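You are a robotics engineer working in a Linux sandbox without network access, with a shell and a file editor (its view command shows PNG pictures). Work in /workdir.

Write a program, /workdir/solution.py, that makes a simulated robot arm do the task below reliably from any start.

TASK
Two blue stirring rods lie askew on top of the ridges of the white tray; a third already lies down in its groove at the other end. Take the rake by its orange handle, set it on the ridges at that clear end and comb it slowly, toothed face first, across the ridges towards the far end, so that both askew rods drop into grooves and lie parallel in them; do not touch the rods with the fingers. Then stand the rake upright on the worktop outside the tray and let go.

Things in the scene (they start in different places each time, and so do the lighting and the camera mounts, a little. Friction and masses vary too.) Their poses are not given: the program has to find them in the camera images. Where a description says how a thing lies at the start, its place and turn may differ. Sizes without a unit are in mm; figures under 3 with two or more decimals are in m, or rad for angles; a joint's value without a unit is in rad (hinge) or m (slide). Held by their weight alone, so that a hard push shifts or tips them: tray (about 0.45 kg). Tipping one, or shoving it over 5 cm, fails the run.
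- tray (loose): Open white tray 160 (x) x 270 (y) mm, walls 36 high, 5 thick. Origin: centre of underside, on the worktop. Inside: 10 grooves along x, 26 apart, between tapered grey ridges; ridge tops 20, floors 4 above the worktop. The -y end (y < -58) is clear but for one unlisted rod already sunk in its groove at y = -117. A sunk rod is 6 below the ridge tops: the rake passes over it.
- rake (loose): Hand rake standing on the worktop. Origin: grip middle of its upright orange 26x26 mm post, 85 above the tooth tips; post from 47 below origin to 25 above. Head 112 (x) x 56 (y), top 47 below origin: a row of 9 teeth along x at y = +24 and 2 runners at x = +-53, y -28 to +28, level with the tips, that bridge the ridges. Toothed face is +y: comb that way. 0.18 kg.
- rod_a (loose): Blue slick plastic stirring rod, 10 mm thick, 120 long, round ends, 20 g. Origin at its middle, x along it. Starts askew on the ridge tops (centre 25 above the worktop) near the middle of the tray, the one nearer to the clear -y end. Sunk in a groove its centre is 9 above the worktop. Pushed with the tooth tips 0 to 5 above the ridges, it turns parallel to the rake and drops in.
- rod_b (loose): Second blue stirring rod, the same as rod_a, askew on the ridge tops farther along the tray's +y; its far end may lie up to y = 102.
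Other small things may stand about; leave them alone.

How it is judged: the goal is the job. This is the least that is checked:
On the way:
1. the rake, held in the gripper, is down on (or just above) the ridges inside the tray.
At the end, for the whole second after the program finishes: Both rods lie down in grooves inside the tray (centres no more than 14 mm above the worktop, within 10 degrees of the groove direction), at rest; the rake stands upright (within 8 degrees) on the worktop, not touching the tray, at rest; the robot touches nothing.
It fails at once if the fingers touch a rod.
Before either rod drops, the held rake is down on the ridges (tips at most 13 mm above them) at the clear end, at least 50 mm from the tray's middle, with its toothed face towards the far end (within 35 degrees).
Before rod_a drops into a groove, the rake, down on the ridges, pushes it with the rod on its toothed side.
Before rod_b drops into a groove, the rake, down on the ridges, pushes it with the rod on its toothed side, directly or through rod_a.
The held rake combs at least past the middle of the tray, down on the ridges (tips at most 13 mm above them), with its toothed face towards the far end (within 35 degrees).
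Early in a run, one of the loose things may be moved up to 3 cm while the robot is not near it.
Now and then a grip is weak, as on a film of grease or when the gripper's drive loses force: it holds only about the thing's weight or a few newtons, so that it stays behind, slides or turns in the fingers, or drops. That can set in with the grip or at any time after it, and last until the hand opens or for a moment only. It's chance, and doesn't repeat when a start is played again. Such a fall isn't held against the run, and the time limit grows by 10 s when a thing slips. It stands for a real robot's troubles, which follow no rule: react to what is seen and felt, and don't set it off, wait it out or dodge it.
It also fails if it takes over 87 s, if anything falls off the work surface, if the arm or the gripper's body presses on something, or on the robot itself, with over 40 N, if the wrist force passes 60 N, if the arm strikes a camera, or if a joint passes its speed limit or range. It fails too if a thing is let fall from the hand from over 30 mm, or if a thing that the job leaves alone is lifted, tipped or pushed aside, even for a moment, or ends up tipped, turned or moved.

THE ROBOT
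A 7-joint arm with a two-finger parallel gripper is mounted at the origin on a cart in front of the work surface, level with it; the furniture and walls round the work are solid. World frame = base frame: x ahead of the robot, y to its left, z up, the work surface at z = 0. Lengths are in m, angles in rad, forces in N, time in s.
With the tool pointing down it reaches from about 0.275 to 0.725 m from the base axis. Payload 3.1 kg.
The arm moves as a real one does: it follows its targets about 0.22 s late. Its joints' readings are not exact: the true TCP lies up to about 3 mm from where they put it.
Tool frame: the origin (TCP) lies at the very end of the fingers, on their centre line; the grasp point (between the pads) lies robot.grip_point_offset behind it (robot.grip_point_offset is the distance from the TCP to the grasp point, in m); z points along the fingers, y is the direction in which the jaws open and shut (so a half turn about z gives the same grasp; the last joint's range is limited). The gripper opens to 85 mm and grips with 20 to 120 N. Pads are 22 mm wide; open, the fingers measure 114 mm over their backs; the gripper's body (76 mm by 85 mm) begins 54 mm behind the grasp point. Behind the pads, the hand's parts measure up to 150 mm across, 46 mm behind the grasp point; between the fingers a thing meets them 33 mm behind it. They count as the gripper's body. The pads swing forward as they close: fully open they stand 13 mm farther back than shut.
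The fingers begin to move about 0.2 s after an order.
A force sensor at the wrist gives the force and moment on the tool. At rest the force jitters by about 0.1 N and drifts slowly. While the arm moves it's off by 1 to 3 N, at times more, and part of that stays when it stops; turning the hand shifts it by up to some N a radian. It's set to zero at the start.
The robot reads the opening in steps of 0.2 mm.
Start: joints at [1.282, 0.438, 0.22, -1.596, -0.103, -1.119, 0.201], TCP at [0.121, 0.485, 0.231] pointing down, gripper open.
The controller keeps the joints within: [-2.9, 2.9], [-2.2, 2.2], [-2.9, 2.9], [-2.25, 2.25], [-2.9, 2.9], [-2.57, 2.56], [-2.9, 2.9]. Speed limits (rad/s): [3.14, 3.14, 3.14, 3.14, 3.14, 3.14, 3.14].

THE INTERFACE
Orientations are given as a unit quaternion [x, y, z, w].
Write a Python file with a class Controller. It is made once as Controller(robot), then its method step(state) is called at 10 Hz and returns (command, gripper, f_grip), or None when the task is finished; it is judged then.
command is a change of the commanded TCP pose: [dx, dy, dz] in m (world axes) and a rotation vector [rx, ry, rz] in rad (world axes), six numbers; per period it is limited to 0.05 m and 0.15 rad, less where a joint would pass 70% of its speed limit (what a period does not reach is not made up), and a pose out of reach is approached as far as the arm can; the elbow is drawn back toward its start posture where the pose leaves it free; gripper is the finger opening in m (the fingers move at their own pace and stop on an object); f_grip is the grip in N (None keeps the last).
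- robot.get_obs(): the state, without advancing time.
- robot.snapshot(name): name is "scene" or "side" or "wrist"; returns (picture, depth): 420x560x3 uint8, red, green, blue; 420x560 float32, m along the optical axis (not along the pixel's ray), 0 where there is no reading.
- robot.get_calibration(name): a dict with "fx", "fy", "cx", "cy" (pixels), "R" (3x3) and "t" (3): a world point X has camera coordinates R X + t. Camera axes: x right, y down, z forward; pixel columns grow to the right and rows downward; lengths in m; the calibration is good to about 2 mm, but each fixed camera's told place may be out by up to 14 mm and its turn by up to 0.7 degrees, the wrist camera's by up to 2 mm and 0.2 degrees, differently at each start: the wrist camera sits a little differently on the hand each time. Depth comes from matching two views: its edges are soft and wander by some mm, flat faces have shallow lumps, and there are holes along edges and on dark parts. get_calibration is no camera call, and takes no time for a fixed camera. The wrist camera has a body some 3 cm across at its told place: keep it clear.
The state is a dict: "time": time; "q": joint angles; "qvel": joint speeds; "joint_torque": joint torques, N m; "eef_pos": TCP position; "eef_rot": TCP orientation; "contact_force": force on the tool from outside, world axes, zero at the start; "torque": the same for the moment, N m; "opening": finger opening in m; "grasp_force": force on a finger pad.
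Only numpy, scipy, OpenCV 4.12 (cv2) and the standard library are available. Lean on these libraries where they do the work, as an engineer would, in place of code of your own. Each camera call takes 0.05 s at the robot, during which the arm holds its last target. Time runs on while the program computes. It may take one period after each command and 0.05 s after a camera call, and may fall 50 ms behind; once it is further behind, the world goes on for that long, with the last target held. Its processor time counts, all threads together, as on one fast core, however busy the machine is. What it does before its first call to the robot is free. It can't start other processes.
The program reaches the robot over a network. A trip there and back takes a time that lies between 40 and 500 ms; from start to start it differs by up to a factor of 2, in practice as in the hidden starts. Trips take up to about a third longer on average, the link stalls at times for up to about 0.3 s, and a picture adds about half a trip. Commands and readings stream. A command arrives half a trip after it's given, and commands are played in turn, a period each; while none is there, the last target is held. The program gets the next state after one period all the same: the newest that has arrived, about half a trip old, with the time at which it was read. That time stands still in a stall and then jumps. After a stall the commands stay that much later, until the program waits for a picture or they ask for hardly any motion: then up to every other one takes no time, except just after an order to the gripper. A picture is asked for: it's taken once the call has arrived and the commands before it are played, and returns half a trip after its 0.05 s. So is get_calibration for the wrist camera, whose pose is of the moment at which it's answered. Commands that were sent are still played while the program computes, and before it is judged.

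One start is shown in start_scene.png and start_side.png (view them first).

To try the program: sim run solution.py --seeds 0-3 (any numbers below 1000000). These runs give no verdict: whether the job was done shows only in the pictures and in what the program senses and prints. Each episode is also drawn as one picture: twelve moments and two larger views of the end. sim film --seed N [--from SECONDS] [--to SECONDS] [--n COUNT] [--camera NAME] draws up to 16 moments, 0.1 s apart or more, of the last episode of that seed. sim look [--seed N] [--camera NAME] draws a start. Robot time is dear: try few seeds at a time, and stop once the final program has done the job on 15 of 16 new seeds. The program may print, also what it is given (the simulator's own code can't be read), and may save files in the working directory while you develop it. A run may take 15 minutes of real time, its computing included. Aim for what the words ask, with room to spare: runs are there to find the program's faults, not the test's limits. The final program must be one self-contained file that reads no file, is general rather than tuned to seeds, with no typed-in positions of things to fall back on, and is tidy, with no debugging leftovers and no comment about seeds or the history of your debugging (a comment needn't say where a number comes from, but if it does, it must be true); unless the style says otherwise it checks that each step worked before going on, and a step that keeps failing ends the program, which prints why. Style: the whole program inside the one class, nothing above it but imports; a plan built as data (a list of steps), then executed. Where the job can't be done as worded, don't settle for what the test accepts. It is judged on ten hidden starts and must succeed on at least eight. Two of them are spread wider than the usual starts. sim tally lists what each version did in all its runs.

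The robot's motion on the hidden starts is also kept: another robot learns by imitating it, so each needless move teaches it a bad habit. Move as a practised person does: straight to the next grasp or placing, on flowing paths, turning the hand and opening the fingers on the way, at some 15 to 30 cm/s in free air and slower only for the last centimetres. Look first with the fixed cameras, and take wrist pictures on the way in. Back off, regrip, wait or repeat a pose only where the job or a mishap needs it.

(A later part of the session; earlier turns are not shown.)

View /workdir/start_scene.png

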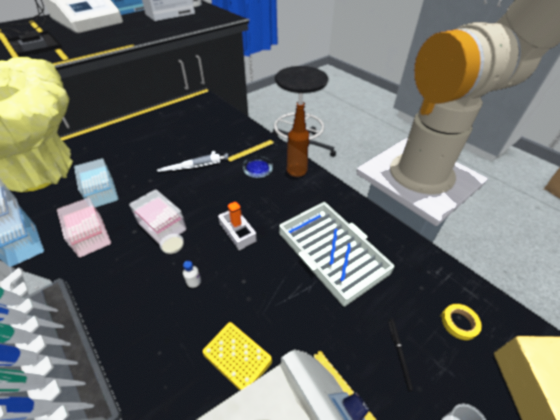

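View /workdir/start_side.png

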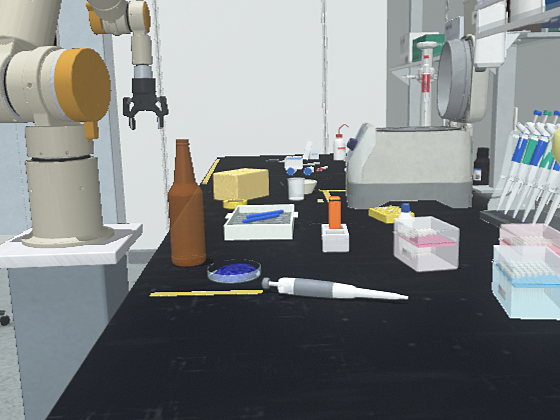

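```bash
cd /workdir; cat > solution.py <<'E'
from collections import Counter
from types import SimpleNamespace

import cv2
import numpy as np
from scipy import ndimage
from scipy.interpolate import BSpline
from scipy.optimize import least_squares
from scipy.spatial.transform import Rotation


class Controller:
    """Combs two askew rods into the tray's grooves with the rake.

    A pose is [x, y, z, yaw, tilt_x, tilt_y]. The tray's and the rake's origins are at the
    middle of their undersides; the hand's is the TCP, and it points down at zero tilt.
    A step that moves the arm is a generator that yields one command per period.
    """

    class Failed(Exception):
        """A step did not work; `remedy` names the plan to go on with."""

        def __init__(self, why, remedy):
            super().__init__(why)
            self.remedy = remedy

    # Shapes, as boxes: centre and half sizes.
    RAKE = 1e-3 * np.array(
        [[0, 0, 74, 13, 13, 36], [0, 0, 34, 14, 28, 4]]
        + [[0, 24 * s, 33, 56, 4, 5] for s in (-1, 1)]
        + [[53 * s, 0, 19, 3, 28, 19] for s in (-1, 1)])
    TRAY = 1e-3 * np.array(
        [[0, 0, 2, 80, 135, 2]]
        + [[77.5 * s, 0, 18, 2.5, 135, 18] for s in (-1, 1)]
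        + [[0, 132.5 * s, 18, 80, 2.5, 18] for s in (-1, 1)]
        + [[0, 26 * i, 12, 75, 3.5, 8] for i in range(-4, 5)])
    # Points on the undersides of the hand (fingers, links, camera) and of the rake.
    HAND_HULL = 1e-3 * np.array(
        [[0, y, 0] for y in (-45, 0, 45)] + [[0, y, 55] for y in (-68, 68)]
        + [[x, y, 70] for x in (-30, 30) for y in (-30, 30)] + [[75, 0, 125]]
        + [[x, y, 170] for x in (-45, 45) for y in (-45, 45)])
    RAKE_HULL = 1e-3 * np.array([[x, y, 0] for x in (-56, -28, 0, 28, 56) for y in (-28, 0, 28)])

    POST_TOP = 0.110
    GRIP_HEIGHT = 0.083           # of the grasp point above the tooth tips
    RIDGE_TOP = 0.020
    COMB_FROM, COMB_TO = -0.088, 0.086   # the rake's y in the tray
    COMB_GAP = 0.0018             # between the tooth tips and the ridges
    CARRY_HEIGHT = 0.080          # of the tooth tips
    LOOK_HEIGHT = 0.160           # of the TCP above the rake's underside

    PERIOD = 0.1
    SPEED, NEAR_SPEED, COMB_SPEED, TOUCH_SPEED = 0.30, 0.10, 0.04, 0.007
    ACCELERATION = 0.6
    TURN_RATE = 1.3
    WRIST_RANGE = 2.55            # of the hand's yaw either side of the arm's heading
    OPEN, GRIP_FORCE = 0.070, 25.0
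    TOUCH_FORCE, CRASH_FORCE = 3.0, 15.0
    TRIES = 4

    CELL, MAP_CELLS = 0.004, 400  # top-down maps, centred on the robot's base

    def __init__(self, robot):
        self.robot = robot
        self.state = robot.get_obs()
        self.target = self.hand_pose()
        self.opening = self.state["opening"]
        self.cameras = {}
        self.hand_eye = None
        self.rake = self.tray = None
        self.teeth_evidence = 0.0
        self.heights = self.bare = None
        self.grip = None          # the rake's place and yaw in the hand, while held
        self.stand = None         # the pose in which the held rake is to be set down
        self.combed = False
        self.commands = self.execute()

    def step(self, state):
        self.state = state
        return next(self.commands, None)

    # ------------------------------------------------------------------ plan

    def make_plan(self, name):
        """The steps from the named situation to the end of the job."""
        put_away = [self.carry_to_free_spot, self.check_grip, self.set_down, self.let_go,
                    self.check_result]
        comb = [self.carry_to_tray, self.sight_tray, self.check_grip, self.set_down,
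                self.comb, self.check_rods]
        use = ([] if self.combed else comb) + put_away
        fetch = [self.reach_for_rake, self.sight_rake, self.grasp] + use
        again = [self.check_result] if self.combed else [self.find_rake] + fetch
        return {
            "start": [self.survey] + fetch,
            "fetch": [self.find_rake] + fetch,
            "use": use,
            "empty hand": [self.let_go] + again,
            "regrip": [self.set_down, self.let_go] + again,
            "back out": [self.back_out] + use,
        }[name]

    def execute(self):
        plan, failures = self.make_plan("start"), Counter()
        while plan:
            step = plan.pop(0)
            try:
                yield from step() or ()
            except self.Failed as failure:
                failures[step.__name__] += 1
                print(f"{self.state['time']:.1f} s, {step.__name__}: {failure}")
                if failures[step.__name__] >= self.TRIES:
                    print(f"Giving up: {step.__name__} keeps failing ({failure}).")
                    return
                plan = self.make_plan(failure.remedy)
        print("Done: the rods lie in grooves and the rake stands on the worktop.")

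    # ----------------------------------------------------------------- steps

    def survey(self):
        """Find the tray, the rake and the clutter with the fixed cameras."""
        views = [self.look("scene"), self.look("side")]
        self.tray = self.locate_tray(views[0])
        self.rake = None
        found = [self.update_rake(view) for view in reversed(views)]
        if self.tray is None or not any(found):
            raise self.Failed("the tray or the rake is not in sight", "start")
        self.map_clutter(views)

    def find_rake(self):
        if not any(self.update_rake(self.look(name)) for name in ("wrist", "scene", "side")):
            raise self.Failed("no standing rake is in sight", "fetch")

    def reach_for_rake(self):
        """Go to a pose short of the grasp from which the wrist camera sees the rake."""
        grasp = self.choose_grasp()
        options = []
        for radius in (0.0, 0.05, 0.10):
            for angle in np.arange(12) * np.pi / 6:
                pose = np.r_[self.rake[:3], grasp[3], 0, 0]
                pose[:3] += radius * np.cos(angle), radius * np.sin(angle), self.LOOK_HEIGHT
                ahead, aside, _ = self.to_local(pose, self.rake[:3])
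                eye = self.to_local(self.rake, self.to_world(pose, [0.07, 0, 0]))
                hidden_teeth = abs(self.teeth_evidence) < 0.3 and abs(eye[1]) < 0.09
                cost = (np.linalg.norm(pose[:2] - self.target[:2]) + 1.1 * radius
                        + 0.3 * hidden_teeth + (not -0.03 < ahead < 0.08)
                        + 10 * self.overlap(pose) + 10 * self.out_of_reach(pose))
                options.append((cost, pose))
        yield from self.travel(min(options, key=lambda option: option[0])[1], opening=self.OPEN)
        yield from self.settle()

    def sight_rake(self):
        if not self.update_rake(self.look("wrist")):
            raise self.Failed("the wrist camera does not see the rake", "fetch")

    def grasp(self):
        pose = self.choose_grasp()
        above = self.shifted(pose, [0, 0, 0.075])
        yield from self.move([above, self.shifted(pose, [0, 0, 0.055]), pose], slow_end=0.04,
                             guard=self.force_guard("empty hand"))
        yield from self.hold(2)
        self.opening = 0.0
        for _ in range(25):
            before = self.state["opening"]
            yield from self.hold(1)
            if self.state["opening"] < 0.04 and abs(self.state["opening"] - before) < 0.0005:
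                break
        if not 0.022 < self.state["opening"] < 0.030:
            raise self.Failed("the fingers did not close on the post", "empty hand")
        self.grip = np.r_[0, 0, self.robot.grip_point_offset - self.GRIP_HEIGHT,
                          self.rake[3] - pose[3], 0, 0]
        self.stand = self.rake.copy()

    def carry_to_tray(self):
        """Hover at the clear end, far enough back for the camera to see the end wall."""
        self.stand = self.on_ridges(self.COMB_FROM)
        camera_ahead = max(0.0, -np.sin(self.grip[3]))
        yield from self.carry(self.on_ridges(self.COMB_FROM - 0.09 * camera_ahead))

    def sight_tray(self):
        self.view = self.look("wrist")
        tray = self.locate_tray(self.view, self.tray)
        if tray is None:
            tray = self.locate_tray(self.look("scene"), self.tray)
            self.tray = self.tray if tray is None else tray
            raise self.Failed("the wrist camera does not see the tray", "use")
        self.tray = tray
        self.stand = self.on_ridges(self.COMB_FROM)

    def check_grip(self):
        """Measure how the rake sits in the fingers, in the latest wrist picture."""
        expected = self.held_rake(self.view.hand)
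        rake = self.fit_rake(self.view, expected)
        if rake is None:
            raise self.Failed("the rake has moved in the fingers", "regrip")
        offset = self.to_local(self.view.hand, rake[:3])
        slide = self.robot.grip_point_offset - self.GRIP_HEIGHT - offset[2]
        tilt = np.linalg.norm(rake[4:] - expected[4:])
        print("grip", offset.round(4), round(slide, 4), np.degrees(rake[3:] - expected[3:]).round(1))  #DBG
        self.grip[:3] = offset
        if slide > 0.006 or tilt > 0.05:
            raise self.Failed("the rake has slipped in the fingers", "regrip")

    def set_down(self):
        """Lower the rake until it is felt to stand."""
        contact = self.hand_for(self.stand)
        near = self.shifted(contact, [0, 0, 0.004])
        above = np.r_[contact[:2], self.target[2], contact[3:]]
        yield from self.move([above, self.shifted(near, [0, 0, 0.03]), near], slow_end=0.03,
                             guard=self.grip_guard)
        forces = [self.state["contact_force"][2]]
        while self.target[2] > contact[2] - 0.008:
            yield self.command(self.shifted(self.target, [0, 0, -self.TOUCH_SPEED * self.PERIOD]))
            self.grip_guard()
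            forces.append(self.state["contact_force"][2])
            if forces[-1] - np.median(forces[:5]) > self.TOUCH_FORCE:
                self.touch_height = self.state["eef_pos"][2]
                return
        raise self.Failed("nothing firm was felt under the rake", "empty hand")

    def comb(self):
        yield from self.hold(6)  #DBG
        start = self.target.copy()
        start[2] = self.touch_height + self.COMB_GAP - (self.hand_pose() - self.target)[2] * 0
        end = self.hand_for(self.on_ridges(self.COMB_TO))
        end[2] = start[2]
        yield self.command(start)
        yield from self.hold(2)
        self.stand = self.on_ridges(self.COMB_TO)
        yield from self.move([end], speed=self.COMB_SPEED, guard=self.force_guard("back out"))
        yield from self.settle()

    def check_rods(self):
        self.view = self.look("wrist")
        if self.raised_rod(self.view):
            raise self.Failed("a rod still lies on the ridges", "back out")
        self.combed = True

    def back_out(self):
        """Draw the teeth clear of whatever is in front of them."""
        away = self.to_world(self.held_rake(self.target), [0, -0.008, 0.008])
        yield from self.move([self.target + np.r_[away - self.held_rake(self.target)[:3], 0, 0, 0]])

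    def carry_to_free_spot(self):
        self.stand = self.choose_spot()
        yield from self.carry(self.stand)
        self.view = self.look("wrist")

    def let_go(self):
        """Open the fingers and rise clear of the post."""
        if self.grip is not None:
            self.rake, self.grip = self.held_rake(self.hand_pose()), None
        self.opening = self.OPEN
        for _ in range(15):
            yield from self.hold(1)
            if self.state["opening"] > 0.034:
                break
        clear = self.shifted(self.target, [0, 0, 0.06])
        top = np.r_[clear[:2], max(clear[2], self.LOOK_HEIGHT), clear[3], 0, 0]
        yield from self.move([clear, top])
        yield from self.settle()

    def check_result(self):
        self.find_rake()
        view = self.look("scene")
        tray = self.locate_tray(view, self.tray)
        if tray is not None and self.raised_rod(view, tray):
            self.combed = False
            raise self.Failed("a rod still lies on the ridges", "fetch")
        if (self.rake[2] > 0.008 or np.linalg.norm(self.rake[4:]) > 0.08
                or self.gap_to_tray(self.rake) < 0.005):
            raise self.Failed("the rake does not stand free on the worktop", "fetch")

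    # --------------------------------------------------------------- choices

    def on_ridges(self, y):
        return np.r_[self.to_world(self.tray, [0, y, 0])[:2], self.RIDGE_TOP, self.tray[3], 0, 0]

    def held_rake(self, hand):
        return np.r_[self.to_world(hand, self.grip[:3]), hand[3:] + self.grip[3:]]

    def hand_for(self, rake, grip=None):
        """The hand's pose that puts the rake at a pose, within the wrist's range."""
        grip = self.grip if grip is None else grip
        heading = np.arctan2(rake[1], rake[0])
        hand = np.r_[rake[:3], heading + self.wrap(rake[3] - grip[3] - heading), rake[4:]]
        return self.shifted(hand, -grip[:3])

    def choose_grasp(self):
        """Of the four grasps on the post, the one that suits the whole job best."""
        uses = [] if self.combed else [self.on_ridges(y) for y in (self.COMB_FROM, self.COMB_TO)]
        options = []
        for quarter in range(4):
            grip = np.r_[0, 0, self.robot.grip_point_offset - self.GRIP_HEIGHT,
                         quarter * np.pi / 2, 0, 0]
            poses = [self.hand_for(rake, grip) for rake in [self.rake] + uses]
            turning = np.abs(np.diff([self.target[3]] + [pose[3] for pose in poses])).sum()
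            jaws_across_stroke = quarter % 2 == 0
            cost = 0.1 * turning + 0.2 * jaws_across_stroke + sum(
                20 * self.overlap(pose) + 10 * self.out_of_reach(pose) for pose in poses)
            options.append((cost, poses[0]))
        return min(options, key=lambda option: option[0])[1]

    def choose_spot(self):
        """The nearest bare place on the worktop for the rake, as it is turned now."""
        here = self.held_rake(self.target)
        axis = np.arange(-0.5, 0.5, 0.012)
        offsets = np.stack(np.meshgrid(axis, axis, [0.0]), -1).reshape(-1, 3)
        outline = self.to_world(np.r_[here[:2], 0, here[3], 0, 0], self.RAKE_HULL)
        outlines = outline + offsets[:, None]
        room = np.minimum(self.bare[self.cells(outlines)] - 0.012,
                          self.tray_distance(outlines)).min(1)
        costs = np.linalg.norm(offsets, axis=1) + 20 * np.maximum(0.028 - room, 0)
        best = np.inf, None
        for index in np.argsort(costs):
            if costs[index] >= best[0]:
                break
            spot = np.r_[here[:2] + offsets[index, :2], 0, here[3], 0, 0]
            hand = self.hand_for(spot)
            cost = (costs[index] + 0.1 * abs(hand[3] - self.target[3])
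                    + 20 * self.overlap(hand) + 20 * self.out_of_reach(hand, 0.34, 0.68))
            if cost < best[0]:
                best = cost, spot
        return best[1]

    def out_of_reach(self, hand, nearest=0.29, farthest=0.72):
        radius = np.hypot(hand[0], hand[1])
        twist = abs(hand[3] - np.arctan2(hand[1], hand[0]))
        return max(nearest - radius, radius - farthest, 0) + max(twist - self.WRIST_RANGE, 0)

    def overlap(self, hand, loaded=False):
        """How far the hand would have to rise to be above the clutter."""
        points = self.to_world(hand, self.HAND_HULL)
        if loaded:
            points = np.r_[points, self.to_world(self.held_rake(hand), self.RAKE_HULL)]
        return max(0.0, np.max(self.heights[self.cells(points)] + 0.015 - points[:, 2]))

    def tray_distance(self, points):
        """Horizontal distance from the tray and its side lugs; negative inside."""
        return (np.abs(self.to_local(self.tray, points)[..., :2]) - [0.095, 0.135]).max(-1)

    def gap_to_tray(self, rake):
        return self.tray_distance(self.to_world(rake, self.RAKE_HULL)).min()

    # ---------------------------------------------------------------- motion

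    def command(self, pose):
        turn = self.rotation(pose) * self.rotation(self.target).inv()
        change = np.r_[pose[:3] - self.target[:3], turn.as_rotvec()]
        self.target = pose.copy()
        return change, self.opening, self.GRIP_FORCE

    def hold(self, periods):
        for _ in range(periods):
            yield self.command(self.target)

    def settle(self):
        """Let the arm catch up with its target, as a wrist picture needs."""
        yield from self.hold(2)

    def move(self, waypoints, speed=SPEED, slow_end=0.0, guard=None):
        """One flowing motion that rounds the corners at the waypoints and ends on the last."""
        points = np.array([self.target] + list(waypoints))
        degree = min(2, len(points) - 1)
        knots = np.r_[[0] * degree, np.linspace(0, 1, len(points) - degree + 1), [1] * degree]
        path = BSpline(knots, points, degree)(np.linspace(0, 1, 200))
        steps = np.diff(path, axis=0)
        length = np.maximum(np.linalg.norm(steps[:, :3], axis=1),
                            np.linalg.norm(steps[:, 3:], axis=1) * self.SPEED / self.TURN_RATE)
        done = np.r_[0, np.cumsum(length + 1e-9)]
        left = done[-1] - done
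        braking = 2 * self.ACCELERATION
        limit = np.sqrt(np.minimum.reduce([
            braking * done, 0.7 * braking * left,
            self.NEAR_SPEED ** 2 + braking * np.maximum(left - slow_end, 0) if slow_end else left + 1]))
        limit = np.minimum(limit, speed)
        times = np.r_[0, np.cumsum(2 * np.diff(done) / (limit[1:] + limit[:-1]))]
        for time in np.linspace(0, times[-1], int(np.ceil(times[-1] / self.PERIOD)) + 1)[1:]:
            yield self.command(np.array([np.interp(time, times, axis) for axis in path.T]))
            if guard:
                guard()

    def route(self, start, goal, loaded):
        """Waypoints between two poses that keep off the robot's base and above the clutter."""
        count = 3 + int(np.linalg.norm(goal[:2] - start[:2]) / 0.05)
        line = np.linspace(start, goal, count)
        radius = np.hypot(line[:, 0], line[:, 1])
        shortfall = max(min(radius[0], radius[-1], 0.40) - radius.min(), 0)
        bulge = np.sin(np.linspace(0, np.pi, count))
        line[:, :2] *= (1 + shortfall * bulge / radius)[:, None]
        rise = np.array([self.overlap(pose, loaded) for pose in line])
        distance = np.abs(np.subtract.outer(np.arange(count), np.arange(count)))
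        line[:, 2] += (rise - 0.025 * np.maximum(distance - 1, 0)).max(1)
        return list(line)

    def travel(self, goal, opening):
        self.opening = opening
        yield from self.move(self.route(self.target, goal, False)[1:-1] + [goal],
                             guard=self.force_guard("empty hand"))

    def carry(self, rake):
        """Lift the rake straight up, then take it to hover above a pose."""
        goal = self.hand_for(np.r_[rake[:2], self.CARRY_HEIGHT, rake[3:]])
        lifted = np.r_[self.target[:2], goal[2], self.target[3:]]
        waypoints = self.route(lifted, goal, True)
        yield from self.move([(self.target + waypoints[0]) / 2] + waypoints,
                             guard=self.force_guard("regrip"))
        yield from self.settle()
        self.grip_guard()

    def grip_guard(self):
        if self.grip is not None and self.state["opening"] < 0.018:
            raise self.Failed("the rake has left the fingers", "empty hand")

    def force_guard(self, remedy):
        """A check, for each period of a motion, that nothing is hit or lost."""
        before = self.state["contact_force"]

        def guard():
            self.grip_guard()
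            force = self.state["contact_force"]
            if min(np.linalg.norm(force - before), np.linalg.norm(force)) > self.CRASH_FORCE:
                raise self.Failed("the hand ran into something", remedy)
        return guard

    # ------------------------------------------------------------ perception

    def look(self, name):
        """Take a picture and turn it into world points with colour classes."""
        if name not in self.cameras:
            self.cameras[name] = self.read_camera(name)
        camera = self.cameras[name]
        picture, depth = self.robot.snapshot(name)
        self.state = self.robot.get_obs()
        hand = self.hand_pose()
        turn, eye = camera.turn, camera.eye
        if name == "wrist":
            turn, eye = self.rotation(hand).as_matrix() @ turn, self.to_world(hand, eye)
        kernel = np.ones((3, 3), np.uint8)
        jump = cv2.dilate(depth, kernel) - cv2.erode(np.where(depth > 0, depth, 9), kernel)
        valid = (depth > 0) & (depth < 2) & (jump < 0.035 * depth)
        points = (camera.rays[valid] * depth[valid][:, None]) @ np.float32(turn.T) + np.float32(eye)
        hue, saturation, value = cv2.cvtColor(picture, cv2.COLOR_RGB2HSV)[valid].T
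        level = (np.abs(points[:, 2]) < 0.03)
        bright = value > np.percentile(value[level][::10], 25) * 1.3 + 35
        view = SimpleNamespace(
            name=name, camera=camera, hand=hand, turn=turn, eye=eye, depth=depth, points=points,
            pale=bright & (saturation < 70), dark=~bright,
            orange=(hue > 4) & (hue < 29) & (saturation > 150) & (value > 70),
            blue=(hue > 98) & (hue < 118) & (saturation > 140) & (value > 70))
        if name != "wrist":
            self.level(view)
        return view

    def read_camera(self, name):
        """Pixel rays and the camera's pose: in the world, or on the hand for the wrist."""
        told = self.robot.get_calibration(name)
        turn = np.array(told["R"]).T
        eye = -turn @ told["t"]
        if name == "wrist":
            self.state = self.robot.get_obs()
            hand = self.hand_pose()
            turn, eye = self.rotation(hand).as_matrix().T @ turn, self.to_local(hand, eye)
        rows, columns = np.mgrid[:420, :560]
        rays = np.stack([(columns - told["cx"]) / told["fx"], (rows - told["cy"]) / told["fy"],
                         np.ones(rows.shape)], -1)
        return SimpleNamespace(told=told, turn=turn, eye=eye, rays=np.float32(rays))

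    def level(self, view):
        """Correct a fixed camera's tilt and height so that the worktop lies at z = 0."""
        sample = view.points[view.dark][::15]
        sample = sample[(np.hypot(sample[:, 0], sample[:, 1]) < 0.9) & (np.abs(sample[:, 2]) < 0.04)]
        design = np.c_[sample[:, :2] - view.eye[:2], np.ones(len(sample))]
        plane = np.r_[0, 0, np.median(sample[:, 2])]
        for tolerance in (0.012, 0.006, 0.003):
            near = np.abs(design @ plane - sample[:, 2]) < tolerance
            plane = np.linalg.lstsq(design[near], sample[near, 2], rcond=None)[0]
        turn = Rotation.from_rotvec([-plane[1], plane[0], 0]).as_matrix()
        eye = view.eye - [0, 0, plane[2]]
        view.points = view.points @ np.float32(turn.T) + np.float32(eye - turn @ view.eye)
        view.turn, view.eye = turn @ view.turn, eye

    def map_clutter(self, views):
        """Map the heights to keep above, and each cell's distance from anything not bare."""
        shape = (self.MAP_CELLS,) * 2
        heights = np.zeros(shape, np.float32)
        for view in views:
            points = view.points[(view.points[:, 2] > 0.012) & (view.points[:, 2] < 0.45)]
            points = points[(np.hypot(*points[:, :2].T) > 0.25)
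                            & (np.hypot(*(points[:, :2] - self.target[:2]).T) > 0.15)
                            & (np.hypot(*(points[:, :2] - self.rake[:2]).T) > 0.06)]
            np.maximum.at(heights, self.cells(points), points[:, 2])
        self.heights = cv2.dilate(heights, cv2.getStructuringElement(cv2.MORPH_ELLIPSE, (15, 15)))

        view = views[0]
        flat = view.dark & (np.abs(view.points[:, 2]) < 0.01)
        seen = self.raster(view.points[flat])
        total = self.raster(view.points[flat], view.points[flat, 2])
        fine, broad = (cv2.GaussianBlur(total, (0, 0), sigma)
                       / (cv2.GaussianBlur(seen, (0, 0), sigma) + 1e-6) for sigma in (0.8, 6))
        things = self.raster(view.points[~flat & (np.abs(view.points[:, 2] - 0.15) < 0.16)]) > 0
        known = cv2.morphologyEx(np.uint8(seen > 0), cv2.MORPH_CLOSE, np.ones((7, 7), np.uint8))
        bare = (known > 0) & ~things & (fine - broad < 0.0022)
        self.dbg = fine - broad, bare  #DBG
        axis = (np.arange(self.MAP_CELLS) + 0.5 - self.MAP_CELLS / 2) * self.CELL
        centres = np.stack(np.meshgrid(axis, axis, [0.0], indexing="ij"), -1)[:, :, 0]
        bare |= (np.abs(self.to_local(self.rake, centres)[..., :2]) < [0.075, 0.05]).all(-1)
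        self.bare = cv2.distanceTransform(np.uint8(bare), cv2.DIST_L2, 5) * self.CELL

    def locate_tray(self, view, before=None):
        """Match the tray's footprint from above, then fit its walls and ridges."""
        height = view.points[:, 2]
        raised = (height < 0.045) & np.where(view.pale, height > -0.004, height > 0.009)
        if self.grip is not None:
            raised &= np.abs(self.to_local(self.held_rake(view.hand), view.points)
                             - [0, 0, 0.05]).max(1) > 0.058
        ground = view.dark & (np.abs(height) < 0.005)
        image = np.sign(self.raster(view.points[raised & (view.pale | view.blue)])) \
            - np.sign(self.raster(view.points[ground]))
        half = 46
        if before is None:
            yaws, low, high = np.radians(np.arange(0, 180, 6)), (0, 0), image.shape
        else:
            yaws = before[3] + np.radians(np.arange(-16, 17, 4))
            middle = np.array(self.cells(before[:3]))
            low, high = np.maximum(middle - half - 20, 0), middle + half + 21
        image = image[low[0]:high[0], low[1]:high[1]]
        x, y = np.mgrid[-half:half + 1, -half:half + 1] * self.CELL
        best = -np.inf, None
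        for yaw in yaws:
            outside = np.maximum(np.abs(x * np.cos(yaw) + y * np.sin(yaw)) - 0.080,
                                 np.abs(y * np.cos(yaw) - x * np.sin(yaw)) - 0.135)
            template = np.float32(np.where(outside < 0, 1, -1) * (outside < 0.024))
            _, score, _, corner = cv2.minMaxLoc(cv2.matchTemplate(image, template, cv2.TM_CCORR))
            if score > best[0]:
                place = (np.add(corner[::-1], low) + half + 0.5 - self.MAP_CELLS / 2) * self.CELL
                best = score, np.r_[place, 0, yaw, 0, 0]
        tray = best[1]
        near = (np.abs(self.to_local(tray, view.points[raised])[:, :2]) < [0.09, 0.145]).all(1)
        points = view.points[raised][near]
        if len(points) < 500:
            return None
        walls = points[:, 2] > 0.024
        sample = np.r_[self.thin(points[walls], 350), self.thin(points[~walls], 250)]
        tray, misfit = self.fit(self.TRAY, sample, tray, 4)
        print("tray", view.name, tray.round(4), best[0], np.mean(misfit < 0.003).round(2))  #DBG
        if np.mean(misfit < 0.003) < 0.55:
            return None
        if before is None:
            x, y, z = self.to_local(tray, view.points[view.blue]).T
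            y = y[(np.abs(x) < 0.075) & (np.abs(y) < 0.13) & (z < 0.04)]
            if len(y) < 20:
                return None
            sunk_rod_ahead = np.mean(np.sign(y) * (np.abs(y) > 0.108))
            askew_rods_ahead = np.mean(y * (np.abs(y) < 0.104))
            print("dir", sunk_rod_ahead, askew_rods_ahead)  #DBG
            if sunk_rod_ahead > 5 * askew_rods_ahead:
                tray[3] += np.pi
        return tray

    def raised_rod(self, view, tray=None):
        """Whether blue shows above the ridge tops anywhere in the tray."""
        x, y, z = self.to_local(self.tray if tray is None else tray, view.points[view.blue]).T
        z = z[(np.abs(x) < 0.08) & (np.abs(y) < 0.135) & (z < 0.05)]
        print("rods", view.name, len(z), np.percentile(z, [5, 50, 80, 90, 97]).round(4) if len(z) else 0)  #DBG
        return np.sum(z > 0.0215) > max(12, 0.1 * len(z))

    def update_rake(self, view):
        """Find the rake by its post and head, and weigh which face has the teeth."""
        orange = view.points[view.orange]
        orange = orange[(orange[:, 2] > 0.05) & (orange[:, 2] < 0.21)
                        & (np.hypot(orange[:, 0], orange[:, 1]) < 0.8)]
        labels, count = ndimage.label(ndimage.binary_dilation(self.raster(orange) > 0))
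        owners = labels[self.cells(orange)]
        for label in np.argsort(-np.bincount(owners, minlength=count + 1))[:count]:
            post = orange[owners == label]
            if len(post) < 25:
                break
            low, high = np.percentile(post, [3, 97], axis=0)
            if not 0.085 < high[2] < 0.165 or np.max((high - low)[:2]) > 0.055:
                continue
            base = np.r_[(low + high)[:2] / 2, max(high[2] - self.POST_TOP, 0)]
            head = self.thin(self.head_points(view, np.r_[base, 0, 0, 0]), 200)
            guess = min((np.r_[base, yaw, 0, 0] for yaw in np.radians(np.arange(0, 180, 10))),
                        key=lambda pose: np.minimum(np.abs(self.distance(self.RAKE, head, pose)),
                                                    0.008).sum())
            rake = self.fit_rake(view, guess)
            if rake is not None:
                self.orient_rake(view, rake)
                return True
        return False

    def head_points(self, view, rake):
        local = self.to_local(rake, view.points[view.pale])
        return view.points[view.pale][(np.hypot(local[:, 0], local[:, 1]) < 0.075)
                                      & (np.abs(local[:, 2] - 0.037) < 0.017)]

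    def fit_rake(self, view, rake):
        """Refine a guess of the rake's pose; None if the picture does not bear it out."""
        post = view.points[view.orange]
        post = post[np.linalg.norm(self.to_local(rake, post) - [0, 0, 0.075], axis=1) < 0.055]
        for _ in range(2):
            head = self.thin(self.head_points(view, rake), 400)
            if len(head) < 40:
                return None
            rake, misfit = self.fit(self.RAKE, np.r_[head, self.thin(post, 150)], rake,
                                    6 if view.name == "wrist" else 4)
        fitting = self.to_local(rake, head[misfit[:len(head)] < 0.003])
        print("rake", view.name, rake.round(4), len(fitting), len(head), np.ptp(fitting, axis=0).round(3) if len(fitting) else 0)  #DBG
        if len(fitting) < 0.5 * len(head) or np.ptp(fitting[:, 0]) < 0.04:
            return None
        return rake

    def orient_rake(self, view, rake):
        """Turn the fitted pose so that +y is the face where rays stop at the teeth."""
        if self.rake is None:
            self.teeth_evidence = 0.0
        else:
            rake[3] = self.rake[3] + self.wrap(2 * (rake[3] - self.rake[3])) / 2
        told = view.camera.told
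        for side in (-1, 1):
            grid = np.meshgrid(np.linspace(-0.044, 0.044, 45), [0.024 * side], [0.010, 0.014, 0.018])
            x, y, z = ((self.to_world(rake, np.stack(grid, -1).reshape(-1, 3)) - view.eye)
                       @ view.turn).T
            pixels = [told["cy"] + told["fy"] * y / z, told["cx"] + told["fx"] * x / z]
            depth = ndimage.map_coordinates(view.depth, pixels, order=0)
            behind = (depth - z) / (0.006 + 0.006 * z)
            vote = np.mean(np.abs(behind) < 1) - 0.7 * np.mean(behind > 1)
            print("   side", side, np.mean(np.abs(behind) < 1).round(2), np.mean(behind > 1).round(2))  #DBG
            self.teeth_evidence += side * vote
        if self.teeth_evidence < 0:
            rake[3] += np.pi
            self.teeth_evidence *= -1
        self.rake = rake

    def fit(self, boxes, points, pose, free):
        """Fit the first `free` numbers of a shape's pose to points on its surface."""
        def residuals(values):
            return self.distance(boxes, points, np.r_[values, pose[free:]])
        result = least_squares(residuals, pose[:free], loss="cauchy", f_scale=0.002, max_nfev=15,
                               x_scale=np.array([1, 1, 1, 15, 15, 15])[:free], ftol=1e-3)
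        return np.r_[result.x, pose[free:]], np.abs(result.fun)

    # -------------------------------------------------------------- geometry

    def distance(self, boxes, points, pose):
        """Signed distance of points from a shape made of boxes."""
        beyond = np.abs(self.to_local(pose, points).T[:, None] - boxes.T[:3, :, None]) \
            - boxes.T[3:, :, None]
        return (np.sqrt((np.maximum(beyond, 0) ** 2).sum(0)) + np.minimum(beyond.max(0), 0)).min(0)

    def hand_pose(self):
        """The hand's measured pose, with the yaw taken about the arm's heading."""
        position = self.state["eef_pos"]
        turn = Rotation.from_quat(self.state["eef_rot"]) * Rotation.from_rotvec([np.pi, 0, 0])
        tilt = Rotation.align_vectors([turn.apply([0, 0, 1])], [[0, 0, 1]])[0]
        heading = np.arctan2(position[1], position[0])
        yaw = heading + self.wrap((tilt.inv() * turn).as_rotvec()[2] - heading)
        return np.r_[position, yaw, tilt.as_rotvec()[:2]]

    def cells(self, points):
        index = np.clip(np.floor(points[..., :2] / self.CELL + self.MAP_CELLS / 2).astype(int),
                        0, self.MAP_CELLS - 1)
        return index[..., 0], index[..., 1]

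    def raster(self, points, weights=None):
        """The number of points, or the sum of their weights, in each map cell."""
        shape = (self.MAP_CELLS,) * 2
        index = np.ravel_multi_index(self.cells(points), shape)
        return np.float32(np.bincount(index, weights, self.MAP_CELLS ** 2).reshape(shape))

    def shifted(self, pose, offset):
        return np.r_[self.to_world(pose, offset), pose[3:]]

    def to_world(self, pose, points):
        return np.asarray(points) @ self.rotation(pose).as_matrix().T + pose[:3]

    def to_local(self, pose, points):
        return (points - pose[:3]) @ self.rotation(pose).as_matrix()

    @staticmethod
    def rotation(pose):
        return Rotation.from_rotvec([pose[4], pose[5], 0]) * Rotation.from_rotvec([0, 0, pose[3]])

    @staticmethod
    def thin(points, count):
        return points[np.linspace(0, len(points) - 1, min(count, len(points))).astype(int)]

    @staticmethod
    def wrap(angle):
        return (angle + np.pi) % (2 * np.pi) - np.pi
E
cat > off.py <<'E'
import pickle,time,cv2,numpy as np,sys
from solution import Controller
np.set_printoptions(precision=4,suppress=True,linewidth=200)
cv2.setNumThreads(1)
class Fake:
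    grip_point_offset=.0187
    def __init__(s,d): s.d=d
    def get_obs(s): return s.d['st']
    def snapshot(s,n): return s.d[n]
    def get_calibration(s,n): return s.d[n+'_c']
if __name__=='__main__':
  M=[]
  for k in range(6):
    print('==',k)
    d=pickle.load(open(f'data/s{k}.pkl','rb')); c=Controller(Fake(d)); c.look('wrist')
    t=time.time(); c.survey(); print('T',time.time()-t,'rake',c.rake,np.degrees(c.rake[3])%360,c.teeth_evidence,'tray',c.tray)
    g=c.choose_grasp(); c.grip=np.r_[0,0,-.064,c.rake[3]-g[3],0,0]; t0=c.target; c.target=c.hand_for(c.on_ridges(.086)); t=time.time(); sp=c.choose_spot(); print('grasp',g,c.target,'spot',sp,time.time()-t); c.grip=None;c.target=t0
    a=cv2.applyColorMap(np.uint8(np.clip(c.dbg[0]/.004*128+128,0,255)),cv2.COLORMAP_TURBO)
    b=cv2.applyColorMap(np.uint8(np.clip(c.heights/.3*255,0,255)),cv2.COLORMAP_TURBO)
    e=cv2.cvtColor(np.uint8(np.clip(c.bare/.06*200+55*(c.bare>0),0,255)),cv2.COLOR_GRAY2BGR)
    e[c.cells(c.to_world(sp,c.RAKE_HULL))]=(0,0,255)
    M.append(np.hstack([cv2.resize(x[:200:-1,350:50:-1],None,fx=1.5,fy=1.5,interpolation=0) for x in (a,b,e)]))
    if k==0:
      L,P=pickle.load(open('data/probe2.pkl','rb')); r0=c.rake.copy()
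      for i in (1,3,4,5,6,7):
        d['wrist']=P[i][1]; d['st']=P[i][3]; t=time.time(); v=c.look('wrist'); t1=time.time(); c.teeth_evidence=0; c.rake=r0.copy()
        print(i,c.update_rake(v),c.teeth_evidence,t1-t,time.time()-t1); t1=time.time(); c.locate_tray(v,c.tray); print(time.time()-t1)
  cv2.imwrite('m.png',np.vstack(M))
E
OMP_NUM_THREADS=1 OPENBLAS_NUM_THREADS=1 python3 off.py
```

View /workdir/m.png

```text
== 0
tray scene [0.5841 0.024  0.0059 2.8343 0.     0.    ] 2749.0 0.82
dir 0.20987654320987653 -0.02360536791456753
rake side [ 0.5664 -0.3388  0.001   1.2367  0.      0.    ] 327 400 [0.108 0.051 0.021]
   side -1 0.04 0.91
   side 1 0.01 0.0
rake scene [ 0.5552 -0.3397  0.0005  1.1646  0.      0.    ] 237 274 [0.111 0.056 0.032]
   side -1 0.01 0.0
   side 1 0.0 0.0
T 0.19695830345153809 rake [ 0.5552 -0.3397  0.0005  1.1646  0.      0.    ] 66.72458108942816 0.6007407407407408 tray [0.5841 0.024  0.0059 5.9759 0.     0.    ]
grasp [ 0.5552 -0.3397  0.0648 -0.4062  0.      0.    ] [ 0.6101  0.1059  0.084  -1.8781  0.      0.    ] spot [ 0.4221  0.1819  0.     -0.3073  0.      0.    ] 0.008419036865234375
1 False 0 0.012854337692260742 0.007422208786010742
tray wrist [0.5849 0.0331 0.0021 6.0009 0.     0.    ] 2986.0 0.8
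0.03131699562072754
rake wrist [ 0.5717 -0.3477  0.0021  1.2033 -0.0015  0.0013] 395 400 [0.113 0.055 0.021]
   side -1 0.04 0.0
   side 1 0.0 0.0
3 True 0.037037037037037035 0.012049436569213867 0.04143047332763672
0.01306009292602539
rake wrist [ 0.5733 -0.3443  0.0023  1.1913 -0.0196  0.011 ] 393 400 [0.07  0.056 0.024]
   side -1 0.01 0.34
   side 1 0.52 0.15
4 True 0.6385185185185185 0.011395931243896484 0.03769636154174805
tray wrist [0.5834 0.0345 0.004  6.0013 0.     0.    ] 1117.0 0.95
0.06493902206420898
rake wrist [ 0.5693 -0.3515 -0.0001  1.1813  0.0038 -0.0175] 396 400 [0.11  0.056 0.021]
   side -1 0.44 0.24
   side 1 0.18 0.02
5 True 0.11629629629629626 0.013421773910522461 0.0366971492767334
tray wrist [ 0.5717 -0.0339  0.0114  5.7004  0.      0.    ] 699.0 0.53
0.06574463844299316
rake wrist [ 0.567  -0.3505  0.0004  1.1707  0.0093  0.0153] 398 400 [0.111 0.056 0.019]
   side -1 0.0 0.0
   side 1 0.0 0.0
6 True 0.0 0.012543201446533203 0.04423809051513672
tray wrist [0.5812 0.0308 0.0006 6.0151 0.     0.    ] 712.0 1.0
0.0632941722869873
7 False 0 0.010779619216918945 0.002843618392944336
tray wrist [0.5792 0.0326 0.0012 6.0511 0.     0.    ] 1264.0 0.87
0.050783634185791016
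== 1
tray scene [0.6185 0.079  0.0076 0.2257 0.     0.    ] 2153.999755859375 0.59
dir -0.26433915211970077 0.014145730842898586
rake side [ 0.4048 -0.2363 -0.0035  1.4059  0.      0.    ] 320 400 [0.115 0.055 0.024]
   side -1 0.39 0.02
   side 1 0.11 0.0
rake scene [ 0.4024 -0.2378 -0.0031  1.4152  0.      0.    ] 224 270 [0.114 0.057 0.027]
   side -1 0.23 0.0
   side 1 0.37 0.47
T 0.17594361305236816 rake [ 0.4024 -0.2378 -0.0031  4.5567  0.      0.    ] 261.08218211280126 0.08000000000000002 tray [0.6185 0.079  0.0076 0.2257 0.     0.    ]
grasp [ 0.4024 -0.2378  0.0612 -0.1556  0.      0.    ] [0.5993 0.1628 0.084  1.7965 0.     0.    ] spot [0.4233 0.2388 0.     6.5088 0.     0.    ] 0.009677886962890625
== 2
tray scene [0.5479 0.0131 0.0067 2.9026 0.     0.    ] 2664.999755859375 0.86
dir 0.17363344051446947 -0.02343331042076793
rake side [ 0.6452 -0.2451  0.      2.9206  0.      0.    ] 233 400 [0.108 0.061 0.02 ]
   side -1 0.3 0.0
   side 1 0.0 0.84
rake scene [ 0.6346 -0.2489 -0.0025  2.9366  0.      0.    ] 306 377 [0.117 0.059 0.03 ]
   side -1 0.24 0.29
   side 1 0.99 0.01
T 0.210493803024292 rake [ 0.6346 -0.2489 -0.0025  6.0782  0.      0.    ] 348.2537644194884 1.842222222222222 tray [0.5479 0.0131 0.0067 6.0442 0.     0.    ]
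grasp [ 0.6346 -0.2489  0.0618  1.3658  0.      0.    ] [0.5682 0.0967 0.084  1.3318 0.     0.    ] spot [0.3922 0.2447 0.     6.0442 0.     0.    ] 0.009931325912475586
== 3
tray scene [0.6119 0.0603 0.005  0.075  0.     0.    ] 2806.99951171875 0.86
dir -0.26331360946745563 0.017024333294923175
rake side [ 0.4198 -0.1821 -0.0041  2.5688  0.      0.    ] 284 400 [0.117 0.06  0.023]
   side -1 0.0 0.0
   side 1 0.93 0.02
rake scene [ 0.4129 -0.1919 -0.0019  2.5149  0.      0.    ] 220 299 [0.115 0.059 0.028]
   side -1 0.17 0.53
   side 1 0.55 0.0
T 0.19780850410461426 rake [ 0.4129 -0.1919 -0.0019  2.5149  0.      0.    ] 144.09120684656608 1.6562962962962962 tray [0.6119 0.0603 0.005  0.075  0.     0.    ]
grasp [ 0.4129 -0.1919  0.0624  0.9441  0.      0.    ] [ 0.6055  0.1461  0.084  -1.4957  0.      0.    ] spot [0.4055 0.1381 0.     0.075  0.     0.    ] 0.009210348129272461
== 4
tray scene [0.5006 0.0333 0.0061 2.9049 0.     0.    ] 2633.000244140625 0.86
dir 0.19784172661870503 -0.018444901784042404
rake side [ 0.6355 -0.098   0.0002  0.7705  0.      0.    ] 281 400 [0.116 0.061 0.021]
   side -1 0.08 0.84
   side 1 0.02 0.0
rake scene [ 0.6396 -0.0947 -0.0011  0.7984  0.      0.    ] 357 393 [0.109 0.057 0.034]
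   side -1 0.07 0.0
   side 1 0.0 0.0
T 0.2173175811767578 rake [ 0.6396 -0.0947 -0.0011  0.7984  0.      0.    ] 45.742440062720746 0.45999999999999996 tray [0.5006 0.0333 0.0061 6.0465 0.     0.    ]
grasp [ 0.6396 -0.0947  0.0632  2.3692  0.      0.    ] [0.5207 0.1169 0.084  1.3341 0.     0.    ] spot [ 0.6567 -0.0831  0.     -0.2367  0.      0.    ] 0.010607242584228516
== 5
tray scene [0.6212 0.0374 0.008  0.0867 0.     0.    ] 1675.9998779296875 0.62
dir -0.2492836676217765 0.013507042695958062
rake side [ 0.6151 -0.2003 -0.0022  2.8     0.      0.    ] 249 400 [0.114 0.062 0.023]
   side -1 0.0 0.0
   side 1 0.45 0.43
rake scene [ 0.6379 -0.1996 -0.0007  2.8219  0.      0.    ] 290 342 [0.115 0.057 0.032]
   side -1 0.13 0.79
   side 1 0.64 0.01
T 0.20327377319335938 rake [ 0.6379 -0.1996 -0.0007  2.8219  0.      0.    ] 161.6818431698676 1.2066666666666666 tray [0.6212 0.0374 0.008  0.0867 0.     0.    ]
grasp [ 0.6379 -0.1996  0.0636  1.2511  0.      0.    ] [ 0.6138  0.1231  0.084  -1.4841  0.      0.    ] spot [ 0.4378 -0.1009  0.      0.0867  0.      0.    ] 0.010093212127685547
```

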